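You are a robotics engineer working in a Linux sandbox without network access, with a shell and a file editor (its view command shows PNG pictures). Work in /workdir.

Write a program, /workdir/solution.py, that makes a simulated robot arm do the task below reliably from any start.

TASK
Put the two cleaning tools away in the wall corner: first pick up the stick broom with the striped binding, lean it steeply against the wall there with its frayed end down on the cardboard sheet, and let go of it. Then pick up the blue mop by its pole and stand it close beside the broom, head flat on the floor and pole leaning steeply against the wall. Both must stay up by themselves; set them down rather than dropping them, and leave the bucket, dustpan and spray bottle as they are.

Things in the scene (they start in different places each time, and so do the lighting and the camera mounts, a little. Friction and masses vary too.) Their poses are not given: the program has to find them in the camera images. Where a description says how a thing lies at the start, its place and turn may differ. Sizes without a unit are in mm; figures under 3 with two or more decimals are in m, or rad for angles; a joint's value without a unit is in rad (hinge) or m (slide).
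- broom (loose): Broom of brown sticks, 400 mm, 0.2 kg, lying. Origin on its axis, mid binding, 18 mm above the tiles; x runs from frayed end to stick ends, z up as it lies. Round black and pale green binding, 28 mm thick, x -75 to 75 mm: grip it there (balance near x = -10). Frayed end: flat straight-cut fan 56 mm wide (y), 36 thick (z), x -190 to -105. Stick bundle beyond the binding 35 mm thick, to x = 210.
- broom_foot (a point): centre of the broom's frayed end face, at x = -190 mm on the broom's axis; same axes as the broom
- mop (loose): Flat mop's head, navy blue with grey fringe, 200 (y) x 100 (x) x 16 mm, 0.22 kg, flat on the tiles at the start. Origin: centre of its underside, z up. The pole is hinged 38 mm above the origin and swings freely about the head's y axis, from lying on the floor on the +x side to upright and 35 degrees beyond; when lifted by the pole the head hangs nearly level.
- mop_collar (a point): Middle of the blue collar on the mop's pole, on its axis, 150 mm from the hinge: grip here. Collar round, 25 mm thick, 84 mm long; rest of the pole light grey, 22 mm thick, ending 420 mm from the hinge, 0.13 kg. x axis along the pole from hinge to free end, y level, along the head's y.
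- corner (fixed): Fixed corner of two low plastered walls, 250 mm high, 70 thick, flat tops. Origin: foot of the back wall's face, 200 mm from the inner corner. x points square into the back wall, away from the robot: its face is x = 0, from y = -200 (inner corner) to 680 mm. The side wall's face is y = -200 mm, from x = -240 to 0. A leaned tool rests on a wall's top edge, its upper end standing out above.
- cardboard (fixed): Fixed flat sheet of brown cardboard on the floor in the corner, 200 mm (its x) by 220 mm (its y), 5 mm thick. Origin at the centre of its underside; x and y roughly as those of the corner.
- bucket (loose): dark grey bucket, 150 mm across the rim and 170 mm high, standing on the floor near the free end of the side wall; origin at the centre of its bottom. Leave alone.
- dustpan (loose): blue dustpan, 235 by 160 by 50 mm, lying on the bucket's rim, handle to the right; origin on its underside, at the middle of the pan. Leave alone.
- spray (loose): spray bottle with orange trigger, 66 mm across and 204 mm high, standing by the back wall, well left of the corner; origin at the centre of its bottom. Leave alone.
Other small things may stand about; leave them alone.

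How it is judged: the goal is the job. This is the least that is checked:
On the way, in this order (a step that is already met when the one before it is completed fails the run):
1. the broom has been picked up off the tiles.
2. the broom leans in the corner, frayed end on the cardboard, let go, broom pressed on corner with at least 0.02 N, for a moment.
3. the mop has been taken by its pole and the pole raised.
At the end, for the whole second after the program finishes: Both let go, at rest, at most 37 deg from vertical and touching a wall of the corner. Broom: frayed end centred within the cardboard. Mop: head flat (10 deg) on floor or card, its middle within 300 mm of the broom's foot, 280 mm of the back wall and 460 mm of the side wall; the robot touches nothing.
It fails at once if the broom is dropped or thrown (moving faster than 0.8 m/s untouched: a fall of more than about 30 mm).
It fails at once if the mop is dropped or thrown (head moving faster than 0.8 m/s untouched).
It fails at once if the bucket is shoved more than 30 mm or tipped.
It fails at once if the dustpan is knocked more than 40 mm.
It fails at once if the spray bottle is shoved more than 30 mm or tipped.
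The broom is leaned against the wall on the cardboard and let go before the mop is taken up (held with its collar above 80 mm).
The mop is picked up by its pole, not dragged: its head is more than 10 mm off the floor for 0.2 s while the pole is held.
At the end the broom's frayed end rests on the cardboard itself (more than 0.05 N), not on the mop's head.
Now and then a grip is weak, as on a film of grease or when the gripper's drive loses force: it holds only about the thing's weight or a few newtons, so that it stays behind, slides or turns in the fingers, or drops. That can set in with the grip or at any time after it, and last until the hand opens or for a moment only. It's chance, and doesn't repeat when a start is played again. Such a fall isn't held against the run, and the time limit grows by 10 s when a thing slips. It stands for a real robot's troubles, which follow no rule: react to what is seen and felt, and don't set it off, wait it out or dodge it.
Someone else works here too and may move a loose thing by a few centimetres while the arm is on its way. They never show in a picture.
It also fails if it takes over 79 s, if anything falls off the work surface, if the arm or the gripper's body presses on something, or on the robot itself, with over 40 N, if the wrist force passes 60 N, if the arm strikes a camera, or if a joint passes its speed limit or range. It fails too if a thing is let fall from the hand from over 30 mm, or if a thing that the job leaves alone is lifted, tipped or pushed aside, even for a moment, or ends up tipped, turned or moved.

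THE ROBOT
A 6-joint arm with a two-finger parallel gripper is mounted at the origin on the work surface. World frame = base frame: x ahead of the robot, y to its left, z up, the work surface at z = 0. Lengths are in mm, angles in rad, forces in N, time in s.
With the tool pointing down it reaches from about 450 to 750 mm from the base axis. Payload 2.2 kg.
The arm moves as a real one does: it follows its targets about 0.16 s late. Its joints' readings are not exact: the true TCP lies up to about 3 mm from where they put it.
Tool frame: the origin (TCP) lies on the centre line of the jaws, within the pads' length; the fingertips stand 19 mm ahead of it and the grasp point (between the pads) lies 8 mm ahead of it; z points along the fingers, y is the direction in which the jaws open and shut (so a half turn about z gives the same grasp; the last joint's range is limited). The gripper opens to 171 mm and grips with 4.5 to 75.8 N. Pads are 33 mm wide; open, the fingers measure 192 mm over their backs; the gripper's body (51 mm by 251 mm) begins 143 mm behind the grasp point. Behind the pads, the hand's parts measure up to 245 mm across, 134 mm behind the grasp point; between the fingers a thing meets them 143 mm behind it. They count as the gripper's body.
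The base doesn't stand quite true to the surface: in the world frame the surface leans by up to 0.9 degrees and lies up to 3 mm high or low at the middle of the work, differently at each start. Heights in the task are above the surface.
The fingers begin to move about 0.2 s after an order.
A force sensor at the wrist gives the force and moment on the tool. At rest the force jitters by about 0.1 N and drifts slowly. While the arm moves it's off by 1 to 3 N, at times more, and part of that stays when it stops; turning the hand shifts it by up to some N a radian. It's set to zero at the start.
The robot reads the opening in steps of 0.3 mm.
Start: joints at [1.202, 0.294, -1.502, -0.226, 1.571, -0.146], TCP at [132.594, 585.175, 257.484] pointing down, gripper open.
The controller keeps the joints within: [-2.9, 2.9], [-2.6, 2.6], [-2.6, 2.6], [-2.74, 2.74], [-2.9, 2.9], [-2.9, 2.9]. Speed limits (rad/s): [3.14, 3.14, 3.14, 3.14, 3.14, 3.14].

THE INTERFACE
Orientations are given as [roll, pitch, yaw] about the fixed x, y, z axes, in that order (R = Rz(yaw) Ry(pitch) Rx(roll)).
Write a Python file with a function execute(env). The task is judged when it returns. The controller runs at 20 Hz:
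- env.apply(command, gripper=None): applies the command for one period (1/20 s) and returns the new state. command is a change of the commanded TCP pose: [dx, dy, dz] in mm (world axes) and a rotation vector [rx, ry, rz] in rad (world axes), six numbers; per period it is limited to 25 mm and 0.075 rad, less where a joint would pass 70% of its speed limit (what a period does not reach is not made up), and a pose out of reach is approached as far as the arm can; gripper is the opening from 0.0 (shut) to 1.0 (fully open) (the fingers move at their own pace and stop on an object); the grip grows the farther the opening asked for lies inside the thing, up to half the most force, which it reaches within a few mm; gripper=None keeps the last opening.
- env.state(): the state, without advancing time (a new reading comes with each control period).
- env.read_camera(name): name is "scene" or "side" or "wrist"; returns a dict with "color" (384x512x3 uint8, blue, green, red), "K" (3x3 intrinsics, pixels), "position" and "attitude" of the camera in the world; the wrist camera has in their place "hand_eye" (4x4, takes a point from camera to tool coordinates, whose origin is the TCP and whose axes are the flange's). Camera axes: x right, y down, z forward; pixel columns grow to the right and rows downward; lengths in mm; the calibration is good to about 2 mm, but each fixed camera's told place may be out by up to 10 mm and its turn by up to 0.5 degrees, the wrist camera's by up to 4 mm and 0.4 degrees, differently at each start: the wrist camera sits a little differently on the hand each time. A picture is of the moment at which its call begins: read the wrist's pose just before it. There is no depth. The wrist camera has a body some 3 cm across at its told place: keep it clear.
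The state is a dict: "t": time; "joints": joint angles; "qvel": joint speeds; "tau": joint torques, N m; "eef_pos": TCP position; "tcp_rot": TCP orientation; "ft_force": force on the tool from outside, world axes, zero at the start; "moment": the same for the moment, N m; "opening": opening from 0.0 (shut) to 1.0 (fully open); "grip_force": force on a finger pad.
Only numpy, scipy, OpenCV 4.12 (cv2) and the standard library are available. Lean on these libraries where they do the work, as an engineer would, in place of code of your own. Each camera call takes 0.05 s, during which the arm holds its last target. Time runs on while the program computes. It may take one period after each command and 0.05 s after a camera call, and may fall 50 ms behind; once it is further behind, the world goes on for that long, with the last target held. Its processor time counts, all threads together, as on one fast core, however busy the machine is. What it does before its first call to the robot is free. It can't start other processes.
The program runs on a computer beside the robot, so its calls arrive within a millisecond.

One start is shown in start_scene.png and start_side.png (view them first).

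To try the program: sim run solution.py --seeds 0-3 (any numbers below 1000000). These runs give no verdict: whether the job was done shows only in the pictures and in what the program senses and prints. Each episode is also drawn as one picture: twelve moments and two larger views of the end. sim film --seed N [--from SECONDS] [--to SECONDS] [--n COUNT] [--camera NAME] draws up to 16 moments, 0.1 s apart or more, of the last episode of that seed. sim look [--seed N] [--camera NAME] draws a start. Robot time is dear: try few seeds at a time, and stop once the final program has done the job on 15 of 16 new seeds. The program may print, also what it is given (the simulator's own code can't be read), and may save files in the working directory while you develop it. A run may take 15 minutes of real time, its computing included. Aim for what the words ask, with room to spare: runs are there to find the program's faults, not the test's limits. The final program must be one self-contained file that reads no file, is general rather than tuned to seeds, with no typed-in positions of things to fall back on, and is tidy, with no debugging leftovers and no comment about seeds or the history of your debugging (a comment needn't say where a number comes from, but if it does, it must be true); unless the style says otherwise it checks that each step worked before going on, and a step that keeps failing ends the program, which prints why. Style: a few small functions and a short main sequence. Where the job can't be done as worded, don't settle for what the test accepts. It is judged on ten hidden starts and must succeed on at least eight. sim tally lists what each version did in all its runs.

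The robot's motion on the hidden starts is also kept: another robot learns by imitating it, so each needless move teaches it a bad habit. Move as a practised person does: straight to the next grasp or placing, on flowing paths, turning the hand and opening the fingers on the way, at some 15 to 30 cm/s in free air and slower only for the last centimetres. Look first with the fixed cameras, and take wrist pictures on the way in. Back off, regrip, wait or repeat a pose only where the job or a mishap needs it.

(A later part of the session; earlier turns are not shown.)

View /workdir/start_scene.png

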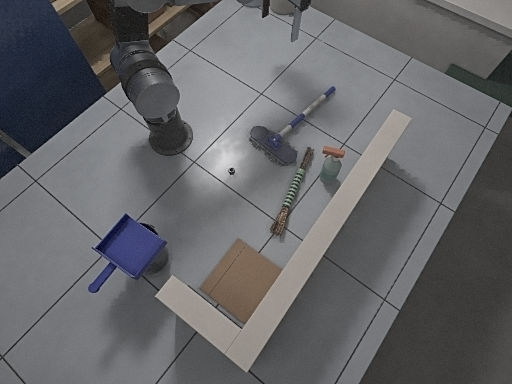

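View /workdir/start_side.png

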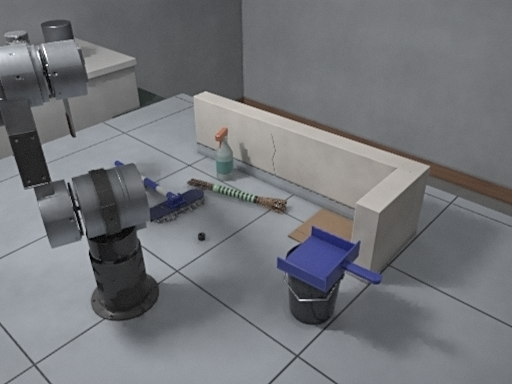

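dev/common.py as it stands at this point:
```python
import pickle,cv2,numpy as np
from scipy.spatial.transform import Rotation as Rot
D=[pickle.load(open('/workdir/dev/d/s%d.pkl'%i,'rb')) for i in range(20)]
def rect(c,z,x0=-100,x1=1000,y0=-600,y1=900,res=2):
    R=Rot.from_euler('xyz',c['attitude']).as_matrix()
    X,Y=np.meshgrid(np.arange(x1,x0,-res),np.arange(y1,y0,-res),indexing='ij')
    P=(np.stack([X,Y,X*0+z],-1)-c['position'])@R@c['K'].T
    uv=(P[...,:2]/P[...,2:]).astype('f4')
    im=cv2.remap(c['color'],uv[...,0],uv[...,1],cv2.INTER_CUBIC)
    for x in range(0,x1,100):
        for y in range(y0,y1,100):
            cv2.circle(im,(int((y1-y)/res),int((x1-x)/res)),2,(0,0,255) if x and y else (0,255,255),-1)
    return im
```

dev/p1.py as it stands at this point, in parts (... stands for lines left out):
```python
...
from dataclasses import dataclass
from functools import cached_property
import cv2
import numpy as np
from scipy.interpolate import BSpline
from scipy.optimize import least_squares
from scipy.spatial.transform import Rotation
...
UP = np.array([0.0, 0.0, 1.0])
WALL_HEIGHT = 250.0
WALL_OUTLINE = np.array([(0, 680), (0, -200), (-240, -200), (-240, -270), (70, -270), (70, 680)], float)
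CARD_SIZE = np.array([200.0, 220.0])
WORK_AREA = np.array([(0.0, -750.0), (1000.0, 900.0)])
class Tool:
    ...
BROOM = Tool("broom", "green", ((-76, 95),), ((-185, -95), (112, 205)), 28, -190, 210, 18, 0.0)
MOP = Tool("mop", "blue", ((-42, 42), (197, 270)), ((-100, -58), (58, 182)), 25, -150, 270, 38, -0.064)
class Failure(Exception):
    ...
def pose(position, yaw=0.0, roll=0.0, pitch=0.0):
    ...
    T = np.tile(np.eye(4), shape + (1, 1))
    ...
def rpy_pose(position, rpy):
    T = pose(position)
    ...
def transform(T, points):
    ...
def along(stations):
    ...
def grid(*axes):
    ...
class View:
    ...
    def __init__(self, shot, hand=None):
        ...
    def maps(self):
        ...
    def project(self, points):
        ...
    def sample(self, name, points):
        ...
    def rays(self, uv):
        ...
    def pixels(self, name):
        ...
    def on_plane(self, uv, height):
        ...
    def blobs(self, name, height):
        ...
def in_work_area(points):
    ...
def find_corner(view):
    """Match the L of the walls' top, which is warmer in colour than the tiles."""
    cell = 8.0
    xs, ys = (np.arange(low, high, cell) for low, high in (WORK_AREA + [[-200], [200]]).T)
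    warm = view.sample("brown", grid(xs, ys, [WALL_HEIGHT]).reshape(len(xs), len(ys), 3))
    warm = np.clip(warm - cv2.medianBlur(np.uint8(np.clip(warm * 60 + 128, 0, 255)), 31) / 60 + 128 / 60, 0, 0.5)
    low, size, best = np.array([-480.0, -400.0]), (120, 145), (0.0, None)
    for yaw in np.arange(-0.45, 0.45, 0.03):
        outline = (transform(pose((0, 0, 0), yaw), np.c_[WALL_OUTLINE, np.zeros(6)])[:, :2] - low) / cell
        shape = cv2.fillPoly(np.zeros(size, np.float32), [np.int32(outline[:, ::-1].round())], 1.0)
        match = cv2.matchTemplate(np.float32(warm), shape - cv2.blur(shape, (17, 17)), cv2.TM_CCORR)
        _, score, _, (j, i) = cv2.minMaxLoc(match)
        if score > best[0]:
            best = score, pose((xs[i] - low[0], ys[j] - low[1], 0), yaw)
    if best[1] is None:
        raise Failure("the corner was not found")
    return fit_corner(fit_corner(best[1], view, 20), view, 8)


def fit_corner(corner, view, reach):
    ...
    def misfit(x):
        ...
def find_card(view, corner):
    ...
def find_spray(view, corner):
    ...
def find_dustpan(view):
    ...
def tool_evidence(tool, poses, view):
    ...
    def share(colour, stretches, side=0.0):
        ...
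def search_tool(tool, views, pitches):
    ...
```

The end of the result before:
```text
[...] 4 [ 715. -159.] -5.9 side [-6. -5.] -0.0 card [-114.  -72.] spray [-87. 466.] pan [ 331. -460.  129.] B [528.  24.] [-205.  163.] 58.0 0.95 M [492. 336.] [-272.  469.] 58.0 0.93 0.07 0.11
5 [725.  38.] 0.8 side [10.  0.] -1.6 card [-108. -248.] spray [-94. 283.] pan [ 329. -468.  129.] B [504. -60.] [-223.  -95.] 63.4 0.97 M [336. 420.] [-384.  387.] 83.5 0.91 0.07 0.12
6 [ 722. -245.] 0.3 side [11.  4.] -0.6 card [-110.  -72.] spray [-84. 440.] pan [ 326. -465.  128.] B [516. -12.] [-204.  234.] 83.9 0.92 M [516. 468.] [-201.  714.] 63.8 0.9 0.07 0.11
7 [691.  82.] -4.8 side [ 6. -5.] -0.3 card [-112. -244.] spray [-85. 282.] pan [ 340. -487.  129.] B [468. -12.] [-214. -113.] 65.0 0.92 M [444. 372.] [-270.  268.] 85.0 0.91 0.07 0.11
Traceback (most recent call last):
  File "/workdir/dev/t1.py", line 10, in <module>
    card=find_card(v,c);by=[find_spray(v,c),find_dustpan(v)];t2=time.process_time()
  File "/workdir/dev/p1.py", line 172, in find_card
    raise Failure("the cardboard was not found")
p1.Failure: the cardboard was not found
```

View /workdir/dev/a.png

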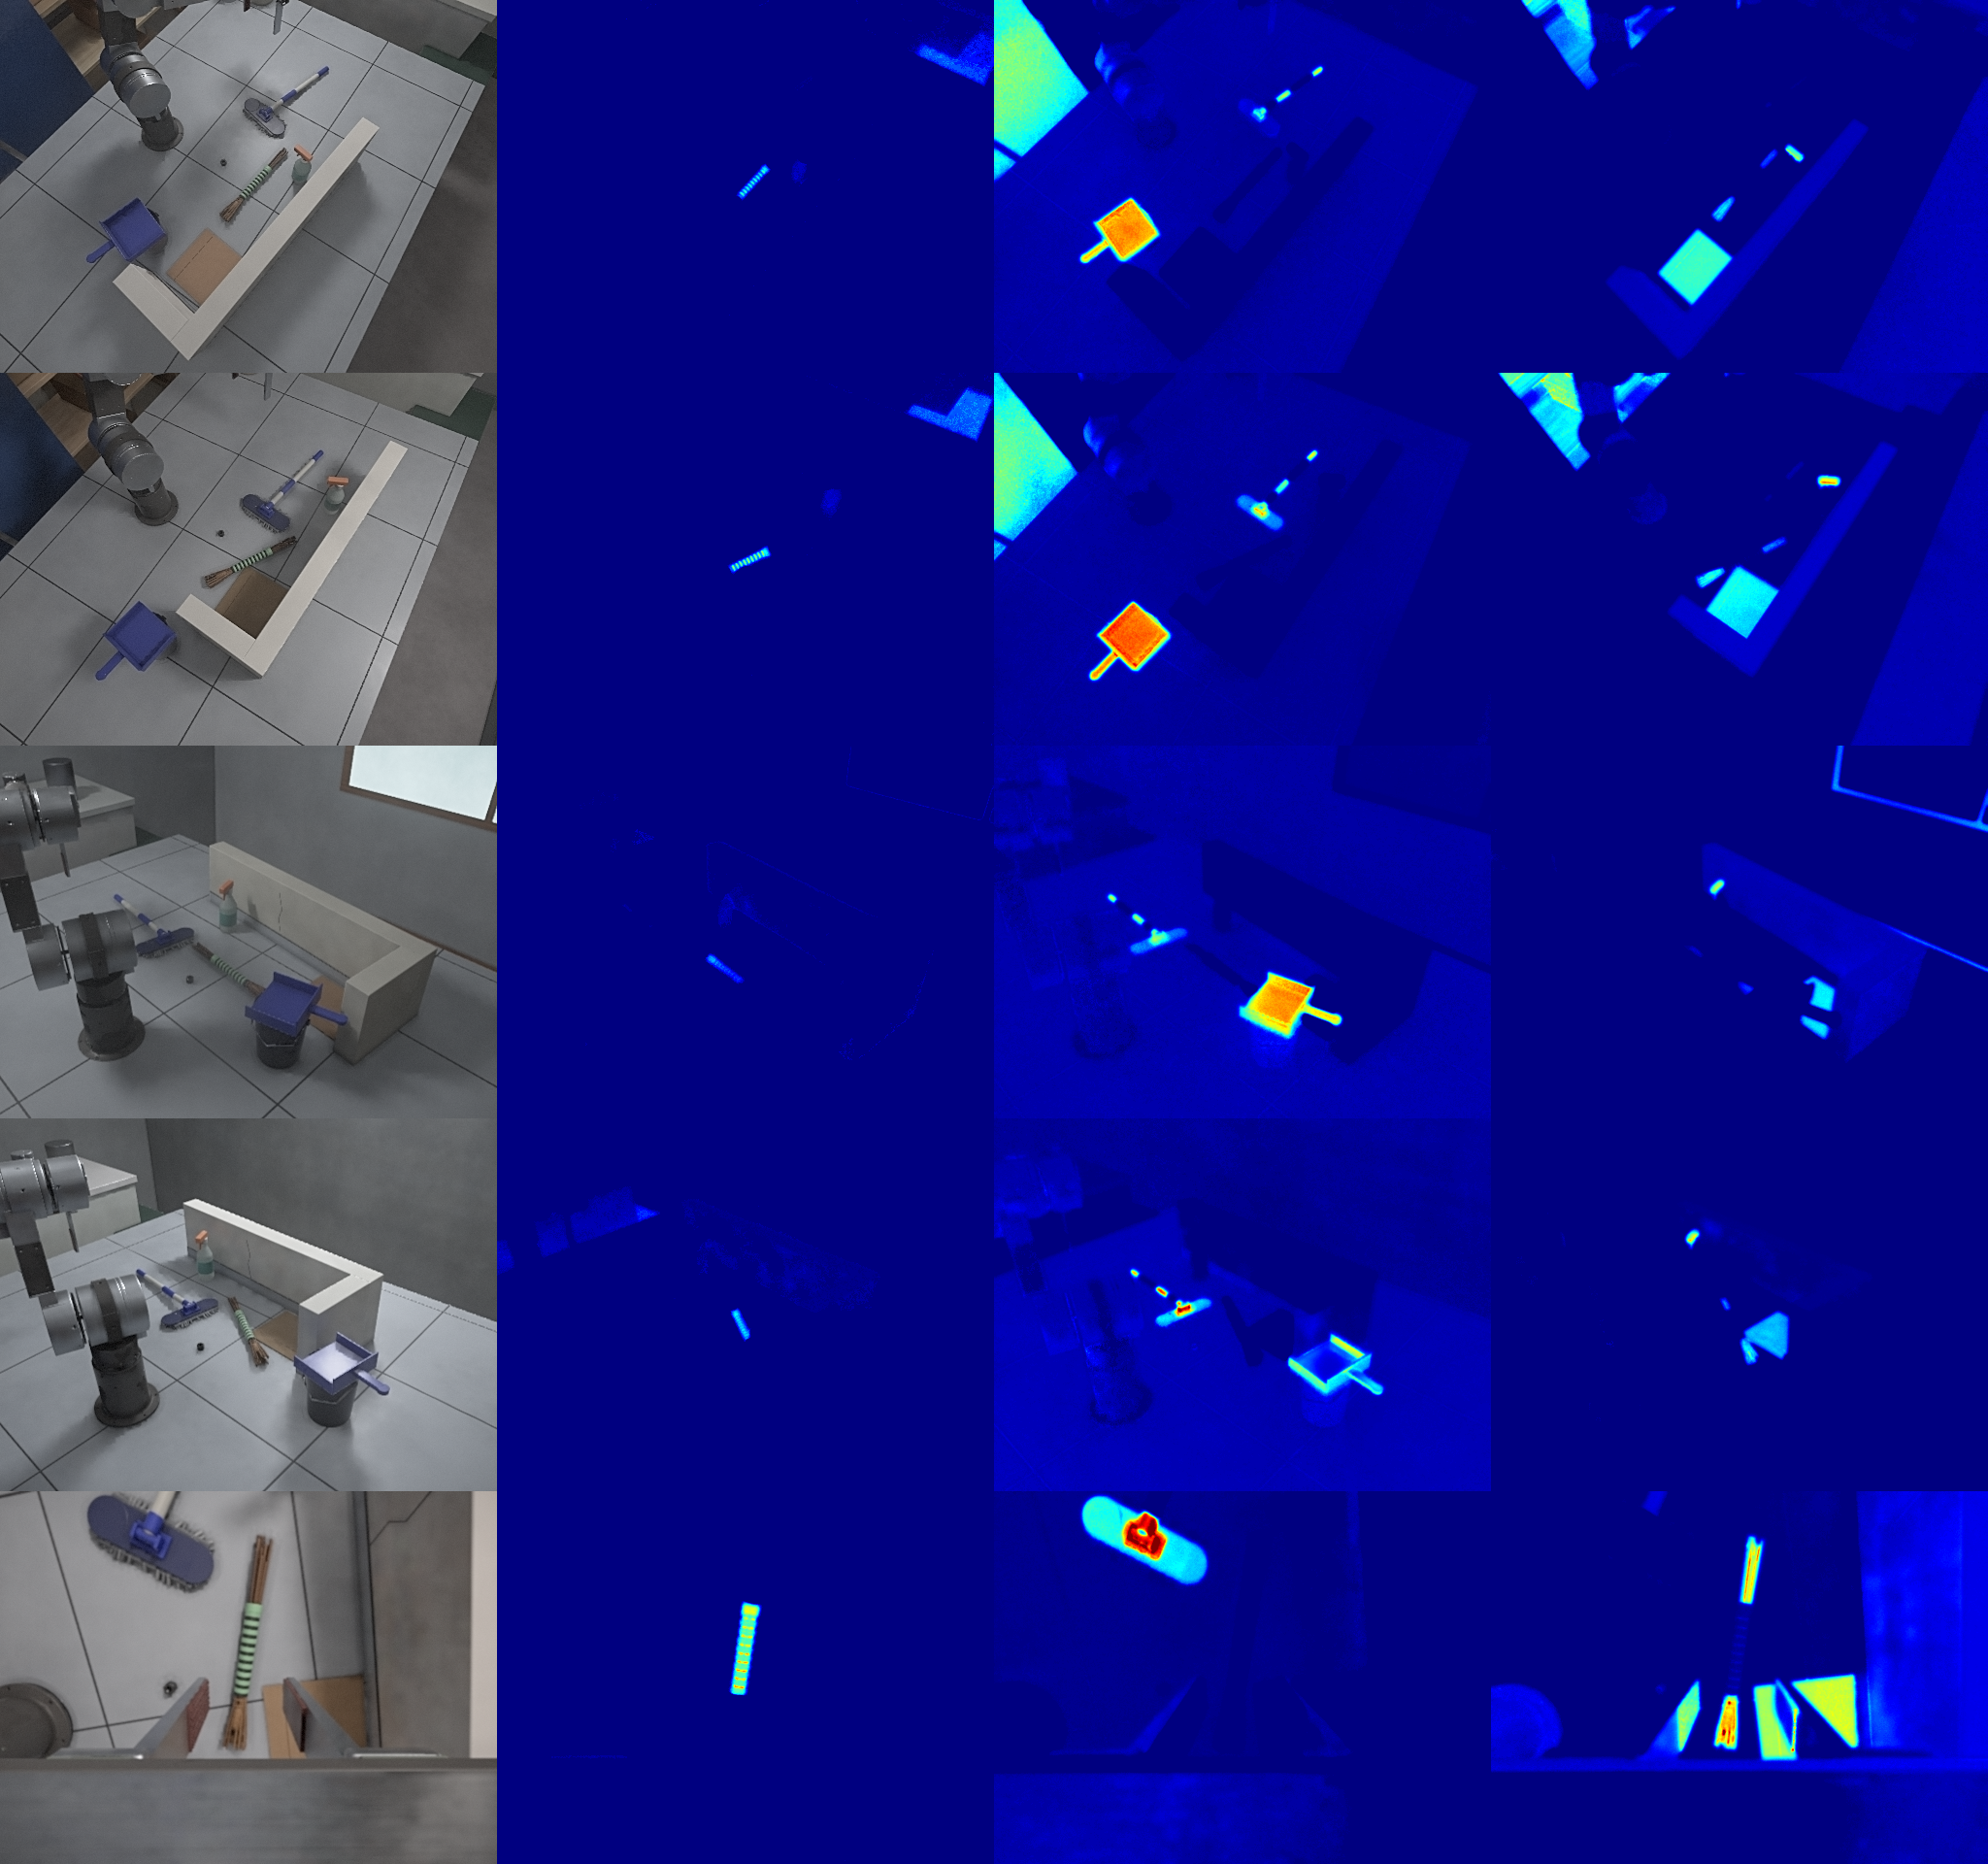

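```bash
cd /workdir/dev; python3 - <<'E'
s=open('p1.py').read()
a=s.index('    warm = np.clip(warm - cv2.med');b=s.index('    low, size, best')
s=s[:a]+'''    warm = warm - np.median(warm[in_work_area(plane.reshape(-1, 3)).reshape(warm.shape)])
    warm = np.clip(np.minimum(warm, 1.5 - warm), 0, 0.4)
'''+s[b:]
s=s.replace('''    warm = view.sample("brown", grid(xs, ys, [WALL_HEIGHT]).reshape(len(xs), len(ys), 3))''','''    plane = grid(xs, ys, [WALL_HEIGHT]).reshape(len(xs), len(ys), 3)
    warm = view.sample("brown", plane)''')
open('p1.py','w').write(s)
E
python3 t1.py
```

```text
0 [ 620. -309.] -6.9 side [-12.  -8.] -0.5 card [-112.  -60.] spray [-87. 464.] pan [ 254. -430.  129.] B [468.  24.] [-191.  312.] 91.1 0.92 M [360. 480.] [-353.  752.] 83.1 0.93 0.14 0.17
1 [ 665. -155.] -0.5 side [-21. -10.] 0.1 card [-112.  -68.] spray [-87. 449.] pan [ 269. -501.  130.] B [480.  24.] [-187.  178.] 64.7 0.97 M [432. 504.] [-239.  657.] 88.7 0.93 0.09 0.19
2 [ 638. -257.] -0.1 side [22. -7.] -0.8 card [-108.  -70.] spray [-96. 436.] pan [ 310. -392.  127.] B [444. -60.] [-194.  197.] 68.3 0.95 M [492. 492.] [-147.  749.] 60.3 0.97 0.10 0.18
3 [694. -45.] -1.2 side [-1. -7.] 0.2 card [-102.  -78.] spray [-87. 442.] pan [ 299. -467.  129.] B [492.  48.] [-204.   89.] 73.4 0.97 M [444. 408.] [-260.  448.] 57.3 0.92 0.11 0.18
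4 [ 715. -159.] -5.9 side [-6. -5.] -0.0 card [-114.  -72.] spray [-87. 466.] pan [ 331. -460.  129.] B [528.  24.] [-205.  163.] 58.0 0.95 M [492. 336.] [-272.  469.] 58.0 0.93 0.10 0.16
5 [ 727. -148.] 0.7 side [-1.  5.] -1.7 card [-108.  -62.] spray [-94. 469.] pan [ 329. -468.  129.] B [504. -60.] [-222.   91.] 63.5 0.97 M [336. 420.] [-385.  573.] 83.6 0.91 0.11 0.18
6 [ 721. -239.] 0.3 side [15. -2.] -0.8 card [-110.  -76.] spray [-84. 435.] pan [ 326. -465.  128.] B [516. -12.] [-204.  228.] 83.9 0.92 M [516. 468.] [-201.  708.] 63.8 0.9 0.10 0.17
7 [676. -98.] -4.8 side [3. 1.] -0.5 card [-110.  -62.] spray [-85. 463.] pan [ 340. -487.  129.] B [468. -12.] [-214.   68.] 65.0 0.92 M [444. 372.] [-270.  449.] 85.0 0.91 0.11 0.16
8 [ 682. -238.] 0.8 side [-21.  -9.] 0.4 card [-108.  -70.] spray [-86. 450.] pan [ 291. -467.  121.] B [ 456. -156.] [-225.   85.] -112.1 0.89 M [492. 468.] [-181.  709.] 63.4 0.94 0.11 0.17
9 [ 733. -194.] 1.2 side [-21.  -0.] 0.2 card [-112.  -64.] spray [-93. 453.] pan [ 285. -455.  130.] B [516.  48.] [-212.  246.] 87.1 0.94 M [468. 408.] [-253.  607.] 63.0 0.95 0.11 0.13
10 [ 664. -292.] -5.6 side [-15.   1.] -0.1 card [-110.  -74.] spray [-96. 458.] pan [ 301. -401.  128.] B [432. -24.] [-257.  244.] 89.8 0.87 M [420. 420.] [-312.  685.] 89.8 0.86 0.07 0.11
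11 [712. -82.] -2.0 side [14. 15.] 0.1 card [-108.  -78.] spray [-87. 442.] pan [ 338. -423.  126.] B [480.   0.] [-234.   74.] 74.2 0.94 M [432. 468.] [-298.  540.] 98.2 0.91 0.08 0.10
12 [ 720. -140.] -0.8 side [-5. 18.] 1.1 card [-106.  -66.] spray [-96. 442.] pan [ 326. -449.  129.] B [468. -48.] [-254.   89.] 65.0 0.92 M [468. 408.] [-260.  545.] 81.0 0.93 0.07 0.10
13 [ 716. -153.] -4.4 side [-14.  -7.] -0.1 card [-114.  -62.] spray [-91. 436.] pan [ 309. -396.  127.] B [528.  48.] [-203.  186.] 64.5 0.97 M [516. 348.] [-238.  484.] 48.5 0.97 0.07 0.10
14 [660. -81.] 2.6 side [ 1. -4.] 0.9 card [-108.  -68.] spray [-90. 460.] pan [ 281. -402.  129.] B [444.  48.] [-210.  138.] 77.6 0.91 M [372. 456.] [-263.  549.] 65.6 0.93 0.07 0.11
15 [ 693. -139.] -3.2 side [-18. -11.] -0.4 card [-108.  -66.] spray [-91. 445.] pan [ 323. -483.  128.] B [456.  72.] [-248.  197.] 83.4 0.95 M [408. 420.] [-316.  542.] 67.4 0.99 0.07 0.13
16 [ 698. -214.] 1.8 side [11. -5.] 0.8 card [-108.  -74.] spray [-100.  449.] pan [ 336. -498.  129.] B [480. 132.] [-207.  353.] 78.4 0.99 M [456. 492.] [-220.  714.] 42.3 0.97 0.08 0.11
17 [ 693. -296.] -2.7 side [-12.  -7.] -0.6 card [-108.  -72.] spray [-86. 460.] pan [ 322. -520.  129.] B [456.  36.] [-252.  320.] 82.9 0.95 M [408. 480.] [-321.  761.] 54.9 0.98 0.08 0.11
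18 [ 628. -248.] -6.3 side [1. 6.] -0.0 card [-100.  -70.] spray [-87. 457.] pan [ 194. -430.  127.] B [480.  72.] [-182.  301.] 82.5 0.92 M [432. 420.] [-268.  642.] 62.4 0.92 0.08 0.11
19 [678. -33.] -6.0 side [12. -2.] -1.2 card [-110.  -64.] spray [-92. 452.] pan [ 309. -471.  129.] B [468.  36.] [-216.   47.] 78.1 0.99 M [324. 432.] [-401.  426.] 106.2 0.97 0.09 0.11
```

View /workdir/dev/a.png

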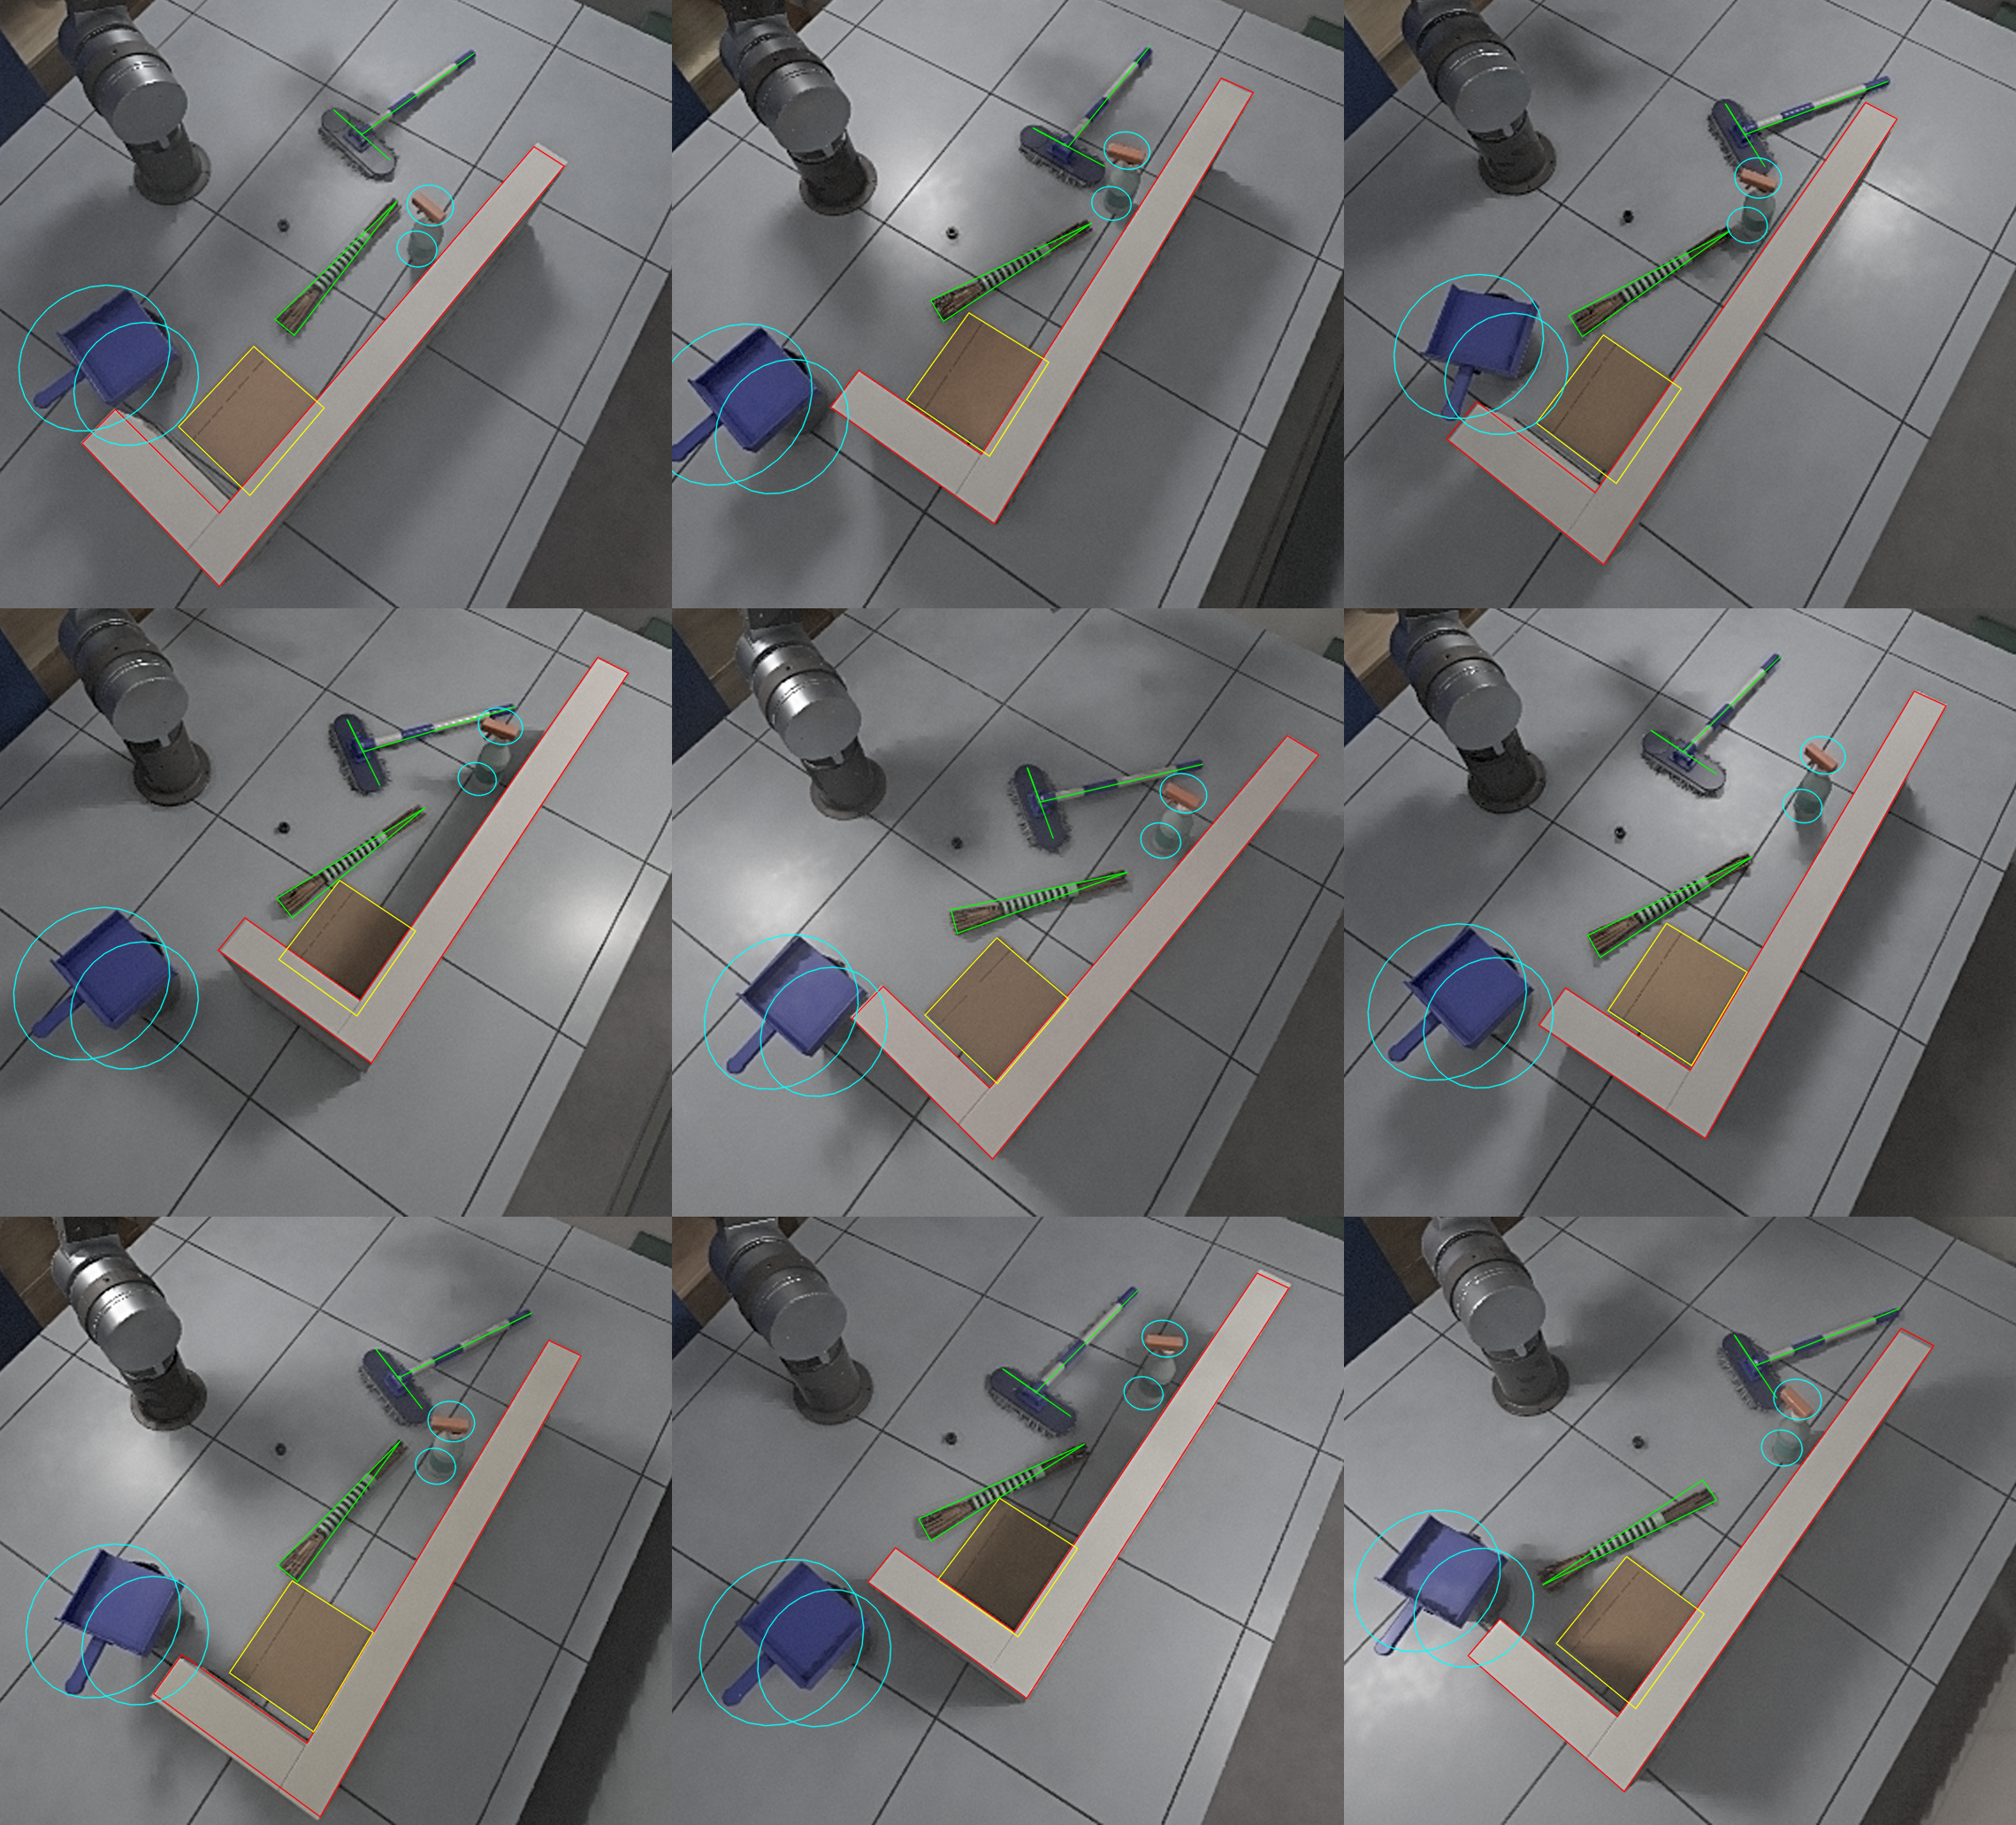

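```bash
cd /workdir/dev; cat > t2.py <<'E'
from common import *
from p1 import *
np.set_printoptions(precision=2,suppress=True,linewidth=220)
def ik(H):
    W=H[...,:3,3]+306.57*H[...,:3,2]
    r=np.sqrt(W[...,0]**2+W[...,1]**2-87.45**2)
    q1=np.arctan2(W[...,1],W[...,0])-np.arctan2(87.45,r)
    b,a,c=Rotation.from_matrix((pose(np.zeros(3),-q1)@H)[...,:3,:3]).as_euler('YXZ').T
    x=r-222.44*np.cos(b);z=W[...,2]+222.44*np.sin(b)-319.22
    e=np.arccos(np.clip((x*x+z*z-314.66**2-287.18**2)/(2*314.66*287.18),-1,1))
    q2=np.arctan2(x,z)-np.arctan2(287.18*np.sin(e),314.66+287.18*np.cos(e))
    return np.stack([q1,q2,-e,b+np.pi/2-q2-e,a+np.pi/2,-c,x/100,(z+319)/100],-1)
s=D[0]['state'];print(ik((rpy_pose(s['eef_pos'],s['tcp_rot'])@pose((0,0,8),0,np.pi))[None]),s['joints'])
body=grid([-26,26],np.linspace(-126,126,11),[134,180,228])
def clear(P,c,cyl):
    L=transform(np.linalg.inv(c),P)
    d=[]
    for lo,hi in(((0,-270,-99),(70,680,250)),((-240,-270,-99),(0,-200,250))):
        d.append(np.linalg.norm(np.maximum(0,np.maximum(np.array(lo)-L,L-hi)),axis=-1))
    for x,y,r,h in cyl:
        a=np.linalg.norm(P[...,:2]-(x,y),axis=-1)-r;b=P[...,2]-h
        d.append(np.hypot(np.maximum(a,0),np.maximum(b,0))+np.minimum(0,np.maximum(a,b)))
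    return np.min(d,0).min(-1)
sl=np.radians([0,10,20,30,40,50])
for i,d in enumerate(D):
    v=View(d['scene']);c=find_corner(v);cyl=[find_spray(v,c)]
    b,sb=search_tool(BROOM,[v],[0]);m,sm=search_tool(MOP,[v],[-.064])
    if b[1,0]<0:b=b@pose((19,0,0),np.pi)
    for n,T,s0,foot,L,fz in(('B',b,-10,(-100,-50),190,11),('M',m,0,(-88,160),150,38)):
        G=pose((s0,0,3),0,0,sl);G2=pose((s0-20,0,3),0,-.25,sl)
        P=c@pose((*foot,fz),0,0,-np.radians(70))@pose((L,0,0))
        q=ik(P@G);q0=ik(T@G)
        print(i,n,'clr',clear(transform(T@G,body),c,cyl).round(),clear(transform(T@G2,body),c,cyl).round(),'q3',q[:,2],'q4',q[:,3],'r4',q[:,6].round(1),'z4',q[:,7].round(1),'gq',q0[4,1:5])
E
python3 t2.py
```

```text
[[ 1.2   0.3  -1.5  -0.22  1.57 -0.15  3.73  5.53]] [ 1.2   0.3  -1.5  -0.22  1.57 -0.15]
0 B clr [ 64.  57.  23.  -1. -27. -39.] [101.  81.  50.  24.  -1. -26.] q3 [-1.78 -2.01 -2.1  -2.09 -1.99 -1.82] q4 [-2.61 -2.39 -2.08 -1.72 -1.36 -1.01] r4 [3.1 2.9 2.9 3.  3.3 3.6] z4 [1.  1.7 2.4 3.  3.6 4.1] gq [ 0.62 -2.07 -0.85  0.92]
0 M clr [233. 235. 240. 247. 254. 263.] [257. 271. 273. 276. 279. 282.] q3 [-1.96 -2.17 -2.3  -2.32 -2.24 -2.08] q4 [-3.02 -2.83 -2.52 -2.1  -1.64 -1.2 ] r4 [2.4 2.2 2.2 2.4 2.6 3. ] z4 [0.8 1.5 2.1 2.8 3.4 4. ] gq [ 1.44 -0.    0.85  1.29]
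1 B clr [66. 49. 34. 19.  6.  0.] [108.  97.  86.  72.  54.  36.] q3 [-1.84 -2.06 -2.17 -2.17 -2.08 -1.91] q4 [-2.77 -2.56 -2.25 -1.87 -1.47 -1.08] r4 [2.8 2.7 2.7 2.8 3.  3.4] z4 [0.9 1.6 2.3 2.9 3.5 4. ] gq [ 0.67 -1.74 -0.37  1.03]
1 M clr [113. 113. 113. 115. 122. 130.] [136. 148. 149. 149. 149. 150.] q3 [-1.91 -2.11 -2.24 -2.27 -2.2  -2.05] q4 [-3.   -2.82 -2.52 -2.11 -1.65 -1.21] r4 [2.5 2.4 2.4 2.5 2.7 3.1] z4 [0.8 1.4 2.1 2.7 3.4 3.9] gq [ 1.46 -0.    0.77  1.16]
2 B clr [71. 57. 43. 31. 20. 10.] [113. 103.  93.  83.  67.  50.] q3 [-1.8  -2.02 -2.11 -2.09 -1.99 -1.82] q4 [-2.57 -2.34 -2.03 -1.68 -1.33 -0.99] r4 [3.  2.9 2.9 3.  3.3 3.6] z4 [1.  1.8 2.4 3.1 3.6 4.1] gq [ 0.58 -2.07 -0.74  0.95]
2 M clr [42. 36. 40. 54. 71. 87.] [73. 76. 74. 75. 82. 90.] q3 [-1.99 -2.21 -2.34 -2.36 -2.28 -2.12] q4 [-3.04 -2.85 -2.54 -2.11 -1.64 -1.2 ] r4 [2.3 2.1 2.1 2.3 2.5 2.9] z4 [0.8 1.5 2.2 2.8 3.4 4. ] gq [ 1.46 -0.    0.85  1.37]
3 B clr [79. 67. 57. 47. 39. 31.] [120. 112. 103.  94.  85.  71.] q3 [-1.83 -2.03 -2.15 -2.17 -2.08 -1.92] q4 [-2.86 -2.67 -2.37 -1.98 -1.55 -1.13] r4 [2.8 2.7 2.7 2.8 3.  3.4] z4 [0.8 1.5 2.1 2.8 3.4 4. ] gq [ 0.68 -1.76 -0.45  0.99]
3 M clr [ 10.  -8. -21. -23. -19. -23.] [47. 30. 16.  7.  2. -0.] q3 [-1.74 -1.94 -2.07 -2.1  -2.03 -1.87] q4 [-2.82 -2.63 -2.35 -1.98 -1.56 -1.14] r4 [3.  2.9 2.9 3.  3.2 3.5] z4 [0.8 1.4 2.1 2.7 3.3 3.9] gq [ 1.44 -0.    0.87  1.38]
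4 B clr [89. 68. 49. 31. 15.  2.] [131. 118. 104.  83.  62.  42.] q3 [-1.68 -1.89 -2.   -2.01 -1.92 -1.75] q4 [-2.69 -2.5  -2.2  -1.84 -1.44 -1.05] r4 [3.2 3.1 3.1 3.2 3.5 3.8] z4 [0.8 1.5 2.2 2.8 3.4 4. ] gq [ 0.83 -1.34 -0.06  1.1 ]
4 M clr [ 21.  -3. -13. -13. -11. -13.] [60. 43. 29. 19. 13.  9.] q3 [-1.68 -1.88 -1.99 -2.02 -1.94 -1.78] q4 [-2.76 -2.57 -2.29 -1.93 -1.52 -1.1 ] r4 [3.2 3.1 3.1 3.2 3.4 3.7] z4 [0.8 1.4 2.1 2.7 3.3 3.9] gq [ 1.44 -0.    0.86  1.34]
5 B clr [102.  85.  68.  53.  40.  29.] [144. 133. 121. 106.  87.  69.] q3 [-1.62 -1.83 -1.94 -1.94 -1.84 -1.67] q4 [-2.59 -2.38 -2.1  -1.74 -1.37 -0.99] r4 [3.4 3.3 3.3 3.4 3.6 4. ] z4 [0.8 1.5 2.2 2.9 3.5 4. ] gq [ 0.7  -1.77 -0.52  0.97]
5 M clr [136. 144. 155. 167. 180. 193.] [168. 174. 181. 189. 197. 204.] q3 [-1.72 -1.91 -2.03 -2.05 -1.97 -1.81] q4 [-2.79 -2.6  -2.31 -1.94 -1.53 -1.11] r4 [3.1 3.  3.  3.1 3.3 3.7] z4 [0.8 1.4 2.1 2.7 3.4 3.9] gq [ 1.05 -0.81  0.4   1.21]
6 B clr [77. 73. 69. 46. 16. -9.] [116. 112. 107.  72.  37.  11.] q3 [-1.5  -1.73 -1.83 -1.82 -1.71 -1.53] q4 [-2.42 -2.21 -1.93 -1.6  -1.25 -0.9 ] r4 [3.8 3.6 3.6 3.7 3.9 4.3] z4 [0.9 1.6 2.3 3.  3.5 4.1] gq [ 0.71 -1.95 -0.88  0.9 ]
6 M clr [71. 67. 67. 68. 68. 73.] [114. 106. 100.  98.  97.  97.] q3 [-1.73 -1.93 -2.04 -2.06 -1.98 -1.81] q4 [-2.77 -2.57 -2.28 -1.91 -1.5  -1.09] r4 [3.1 3.  3.  3.1 3.3 3.6] z4 [0.8 1.4 2.1 2.8 3.4 3.9] gq [ 1.46 -0.    0.83  1.3 ]
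7 B clr [93. 77. 61. 47. 34. 23.] [136. 124. 113. 100.  81.  64.] q3 [-1.87 -2.07 -2.19 -2.21 -2.13 -1.96] q4 [-2.9  -2.7  -2.4  -2.   -1.57 -1.15] r4 [2.7 2.6 2.6 2.7 2.9 3.3] z4 [0.8 1.5 2.1 2.8 3.4 4. ] gq [ 0.64 -1.79 -0.4   1.03]
7 M clr [12. 15. 12. 16. 26. 39.] [50. 47. 49. 48. 49. 52.] q3 [-1.79 -2.   -2.12 -2.16 -2.09 -1.93] q4 [-2.88 -2.69 -2.41 -2.03 -1.6  -1.17] r4 [2.9 2.7 2.7 2.8 3.  3.3] z4 [0.8 1.4 2.1 2.7 3.3 3.9] gq [ 1.17 -0.59  0.47  1.15]
8 B clr [109.  95.  81.  68.  56.  47.] [151. 141. 131. 120. 104.  87.] q3 [-1.66 -1.88 -1.98 -1.97 -1.86 -1.69] q4 [-2.51 -2.29 -2.   -1.65 -1.3  -0.96] r4 [3.4 3.2 3.2 3.3 3.6 3.9] z4 [0.9 1.7 2.4 3.  3.6 4.1] gq [ 0.68 -2.13 -1.07  0.89]
8 M clr [51. 48. 49. 48. 52. 61.] [94. 85. 81. 81. 82. 81.] q3 [-1.87 -2.08 -2.2  -2.22 -2.14 -1.97] q4 [-2.91 -2.71 -2.41 -2.01 -1.58 -1.16] r4 [2.7 2.5 2.5 2.7 2.9 3.2] z4 [0.8 1.5 2.1 2.8 3.4 4. ] gq [ 1.46 -0.    0.84  1.32]
9 B clr [ 86.  84.  77.  41.  11. -14.] [124. 121. 109.  70.  35.   8.] q3 [-1.53 -1.75 -1.85 -1.84 -1.74 -1.56] q4 [-2.47 -2.27 -1.99 -1.65 -1.29 -0.93] r4 [3.7 3.5 3.5 3.6 3.9 4.2] z4 [0.9 1.6 2.3 2.9 3.5 4. ] gq [ 0.71 -1.9  -0.8   0.91]
9 M clr [53. 66. 82. 73. 66. 67.] [ 81.  89. 100. 111. 111. 101.] q3 [-1.7  -1.9  -2.02 -2.04 -1.95 -1.79] q4 [-2.76 -2.57 -2.28 -1.91 -1.5  -1.09] r4 [3.1 3.  3.  3.1 3.4 3.7] z4 [0.8 1.4 2.1 2.7 3.4 3.9] gq [ 1.45 -0.    0.84  1.29]
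10 B clr [131. 122.  83.  48.  21.   1.] [168. 159. 130.  94.  64.  41.] q3 [-1.65 -1.88 -1.98 -1.97 -1.87 -1.69] q4 [-2.54 -2.32 -2.03 -1.68 -1.32 -0.97] r4 [3.4 3.2 3.2 3.3 3.6 3.9] z4 [0.9 1.6 2.3 3.  3.5 4.1] gq [ 0.6  -2.27 -1.08  0.9 ]
10 M clr [182. 186. 189. 195. 202. 210.] [184. 204. 224. 225. 227. 230.] q3 [-1.84 -2.04 -2.16 -2.18 -2.11 -1.94] q4 [-2.89 -2.7  -2.4  -2.   -1.57 -1.15] r4 [2.7 2.6 2.6 2.7 3.  3.3] z4 [0.8 1.4 2.1 2.8 3.4 3.9] gq [ 1.29 -0.34  0.6   1.16]
11 B clr [109.  98.  88.  79.  70.  64.] [150. 142. 134. 125. 117. 103.] q3 [-1.75 -1.95 -2.06 -2.08 -1.99 -1.82] q4 [-2.77 -2.57 -2.28 -1.9  -1.49 -1.09] r4 [3.  2.9 2.9 3.  3.3 3.6] z4 [0.8 1.5 2.1 2.8 3.4 4. ] gq [ 0.64 -1.9  -0.6   0.96]
11 M clr [ 84. 105. 126. 147. 167. 185.] [ 94. 111. 129. 147. 164. 179.] q3 [-1.7  -1.9  -2.02 -2.05 -1.98 -1.82] q4 [-2.78 -2.6  -2.32 -1.95 -1.54 -1.12] r4 [3.1 3.  3.  3.1 3.3 3.6] z4 [0.8 1.4 2.1 2.7 3.3 3.9] gq [ 1.47 -0.    0.7   1.07]
12 B clr [133. 116. 100.  86.  73.  63.] [175. 164. 152. 139. 121. 103.] q3 [-1.66 -1.87 -1.98 -1.98 -1.89 -1.72] q4 [-2.64 -2.44 -2.15 -1.79 -1.4  -1.02] r4 [3.3 3.2 3.2 3.3 3.5 3.9] z4 [0.8 1.5 2.2 2.9 3.5 4. ] gq [ 0.62 -1.9  -0.57  0.98]
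12 M clr [ 32.  51.  72.  93. 110. 110.] [ 51.  64.  79.  95. 111. 125.] q3 [-1.72 -1.92 -2.04 -2.06 -1.98 -1.82] q4 [-2.8  -2.61 -2.32 -1.95 -1.53 -1.12] r4 [3.1 3.  3.  3.1 3.3 3.6] z4 [0.8 1.4 2.1 2.7 3.3 3.9] gq [ 1.46 -0.    0.77  1.16]
13 B clr [82. 66. 50. 35. 22. 11.] [125. 113. 102.  88.  69.  52.] q3 [-1.67 -1.88 -1.99 -2.   -1.91 -1.74] q4 [-2.68 -2.48 -2.19 -1.83 -1.43 -1.04] r4 [3.3 3.1 3.1 3.2 3.5 3.8] z4 [0.8 1.5 2.2 2.8 3.4 4. ] gq [ 0.8  -1.42 -0.15  1.06]
13 M clr [-15. -29. -23. -28. -25. -10.] [23. 10.  3.  3.  4.  2.] q3 [-1.69 -1.89 -2.01 -2.03 -1.96 -1.79] q4 [-2.77 -2.58 -2.3  -1.93 -1.52 -1.11] r4 [3.2 3.  3.  3.1 3.4 3.7] z4 [0.8 1.4 2.1 2.7 3.3 3.9] gq [ 1.44 -0.    0.88  1.41]
14 B clr [83. 75. 67. 59. 53. 48.] [124. 117. 110. 102.  95.  86.] q3 [-1.91 -2.13 -2.25 -2.26 -2.17 -2.  ] q4 [-2.89 -2.68 -2.37 -1.97 -1.54 -1.13] r4 [2.6 2.4 2.4 2.6 2.8 3.2] z4 [0.8 1.5 2.2 2.9 3.5 4. ] gq [ 0.58 -2.05 -0.7   0.96]
14 M clr [23. 25. 34. 47. 63. 66.] [63. 60. 62. 68. 76. 84.] q3 [-1.93 -2.13 -2.27 -2.3  -2.24 -2.08] q4 [-3.03 -2.85 -2.55 -2.14 -1.68 -1.22] r4 [2.4 2.3 2.3 2.4 2.6 3. ] z4 [0.8 1.4 2.1 2.7 3.3 3.9] gq [ 1.44 -0.    0.87  1.34]
15 B clr [121. 117. 113.  91.  61.  36.] [160. 156. 151. 122.  89.  63.] q3 [-1.77 -1.98 -2.09 -2.1  -2.01 -1.84] q4 [-2.76 -2.56 -2.26 -1.88 -1.48 -1.08] r4 [3.  2.9 2.9 3.  3.2 3.6] z4 [0.8 1.5 2.2 2.8 3.4 4. ] gq [ 0.61 -1.95 -0.61  0.97]
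15 M clr [ 74.  73.  78.  86.  96. 107.] [111. 111. 111. 113. 118. 122.] q3 [-1.78 -1.98 -2.1  -2.13 -2.06 -1.9 ] q4 [-2.87 -2.68 -2.39 -2.01 -1.58 -1.15] r4 [2.9 2.8 2.8 2.9 3.1 3.4] z4 [0.8 1.4 2.1 2.7 3.3 3.9] gq [ 1.44 -0.    0.86  1.33]
16 B clr [ 54.  23.  -5. -30. -32. -35.] [ 73.  45.  13. -13. -34. -31.] q3 [-1.63 -1.85 -1.95 -1.94 -1.84 -1.67] q4 [-2.51 -2.3  -2.   -1.66 -1.3  -0.95] r4 [3.4 3.3 3.3 3.4 3.6 4. ] z4 [0.9 1.6 2.3 3.  3.6 4.1] gq [ 0.69 -1.72 -0.41  1.  ]
16 M clr [105.  77.  53.  48.  47.  48.] [148. 130. 110.  94.  82.  75.] q3 [-1.83 -2.04 -2.16 -2.17 -2.09 -1.93] q4 [-2.88 -2.68 -2.38 -1.99 -1.56 -1.14] r4 [2.8 2.6 2.7 2.8 3.  3.4] z4 [0.8 1.4 2.1 2.8 3.4 3.9] gq [ 1.45 -0.    0.88  1.53]
17 B clr [ 99.  68.  31.  -1. -24. -20.] [127. 104.  76.  49.  23.  11.] q3 [-1.52 -1.75 -1.85 -1.83 -1.73 -1.55] q4 [-2.41 -2.2  -1.91 -1.58 -1.24 -0.9 ] r4 [3.7 3.5 3.5 3.7 3.9 4.2] z4 [0.9 1.7 2.4 3.  3.6 4.1] gq [ 0.6  -2.03 -0.72  0.95]
17 M clr [200. 188. 184. 184. 184. 184.] [241. 233. 224. 217. 210. 204.] q3 [-1.77 -1.97 -2.09 -2.1  -2.02 -1.85] q4 [-2.8  -2.6  -2.3  -1.93 -1.51 -1.11] r4 [3.  2.8 2.8 3.  3.2 3.5] z4 [0.8 1.5 2.1 2.8 3.4 4. ] gq [ 1.44 -0.    0.89  1.48]
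18 B clr [ 55.  50.  35.  -1. -27. -31.] [ 95.  90.  65.  26.  -7. -36.] q3 [-1.86 -2.08 -2.19 -2.19 -2.09 -1.92] q4 [-2.75 -2.54 -2.22 -1.84 -1.45 -1.07] r4 [2.8 2.6 2.6 2.8 3.  3.3] z4 [0.9 1.6 2.3 2.9 3.5 4. ] gq [ 0.66 -1.81 -0.49  0.99]
18 M clr [ 90. 102. 103.  95.  95.  94.] [118. 126. 137. 144. 132. 123.] q3 [-1.96 -2.17 -2.3  -2.34 -2.26 -2.1 ] q4 [-3.06 -2.87 -2.57 -2.15 -1.67 -1.22] r4 [2.3 2.2 2.2 2.3 2.6 2.9] z4 [0.8 1.4 2.1 2.7 3.4 3.9] gq [ 1.44 -0.    0.88  1.39]
19 B clr [90. 82. 74. 67. 61. 56.] [130. 124. 117. 110. 102.  94.] q3 [-1.89 -2.09 -2.22 -2.24 -2.17 -2.01] q4 [-2.96 -2.77 -2.47 -2.07 -1.62 -1.18] r4 [2.6 2.5 2.5 2.6 2.8 3.2] z4 [0.8 1.4 2.1 2.8 3.4 3.9] gq [ 0.63 -1.87 -0.52  0.99]
19 M clr [137. 144. 154. 165. 177. 189.] [170. 175. 181. 188. 195. 202.] q3 [-1.71 -1.92 -2.04 -2.08 -2.01 -1.86] q4 [-2.77 -2.59 -2.31 -1.95 -1.54 -1.13] r4 [3.1 3.  2.9 3.  3.2 3.5] z4 [0.8 1.4 2.1 2.7 3.4 3.9] gq [ 0.94 -1.06  0.18  1.1 ]
```

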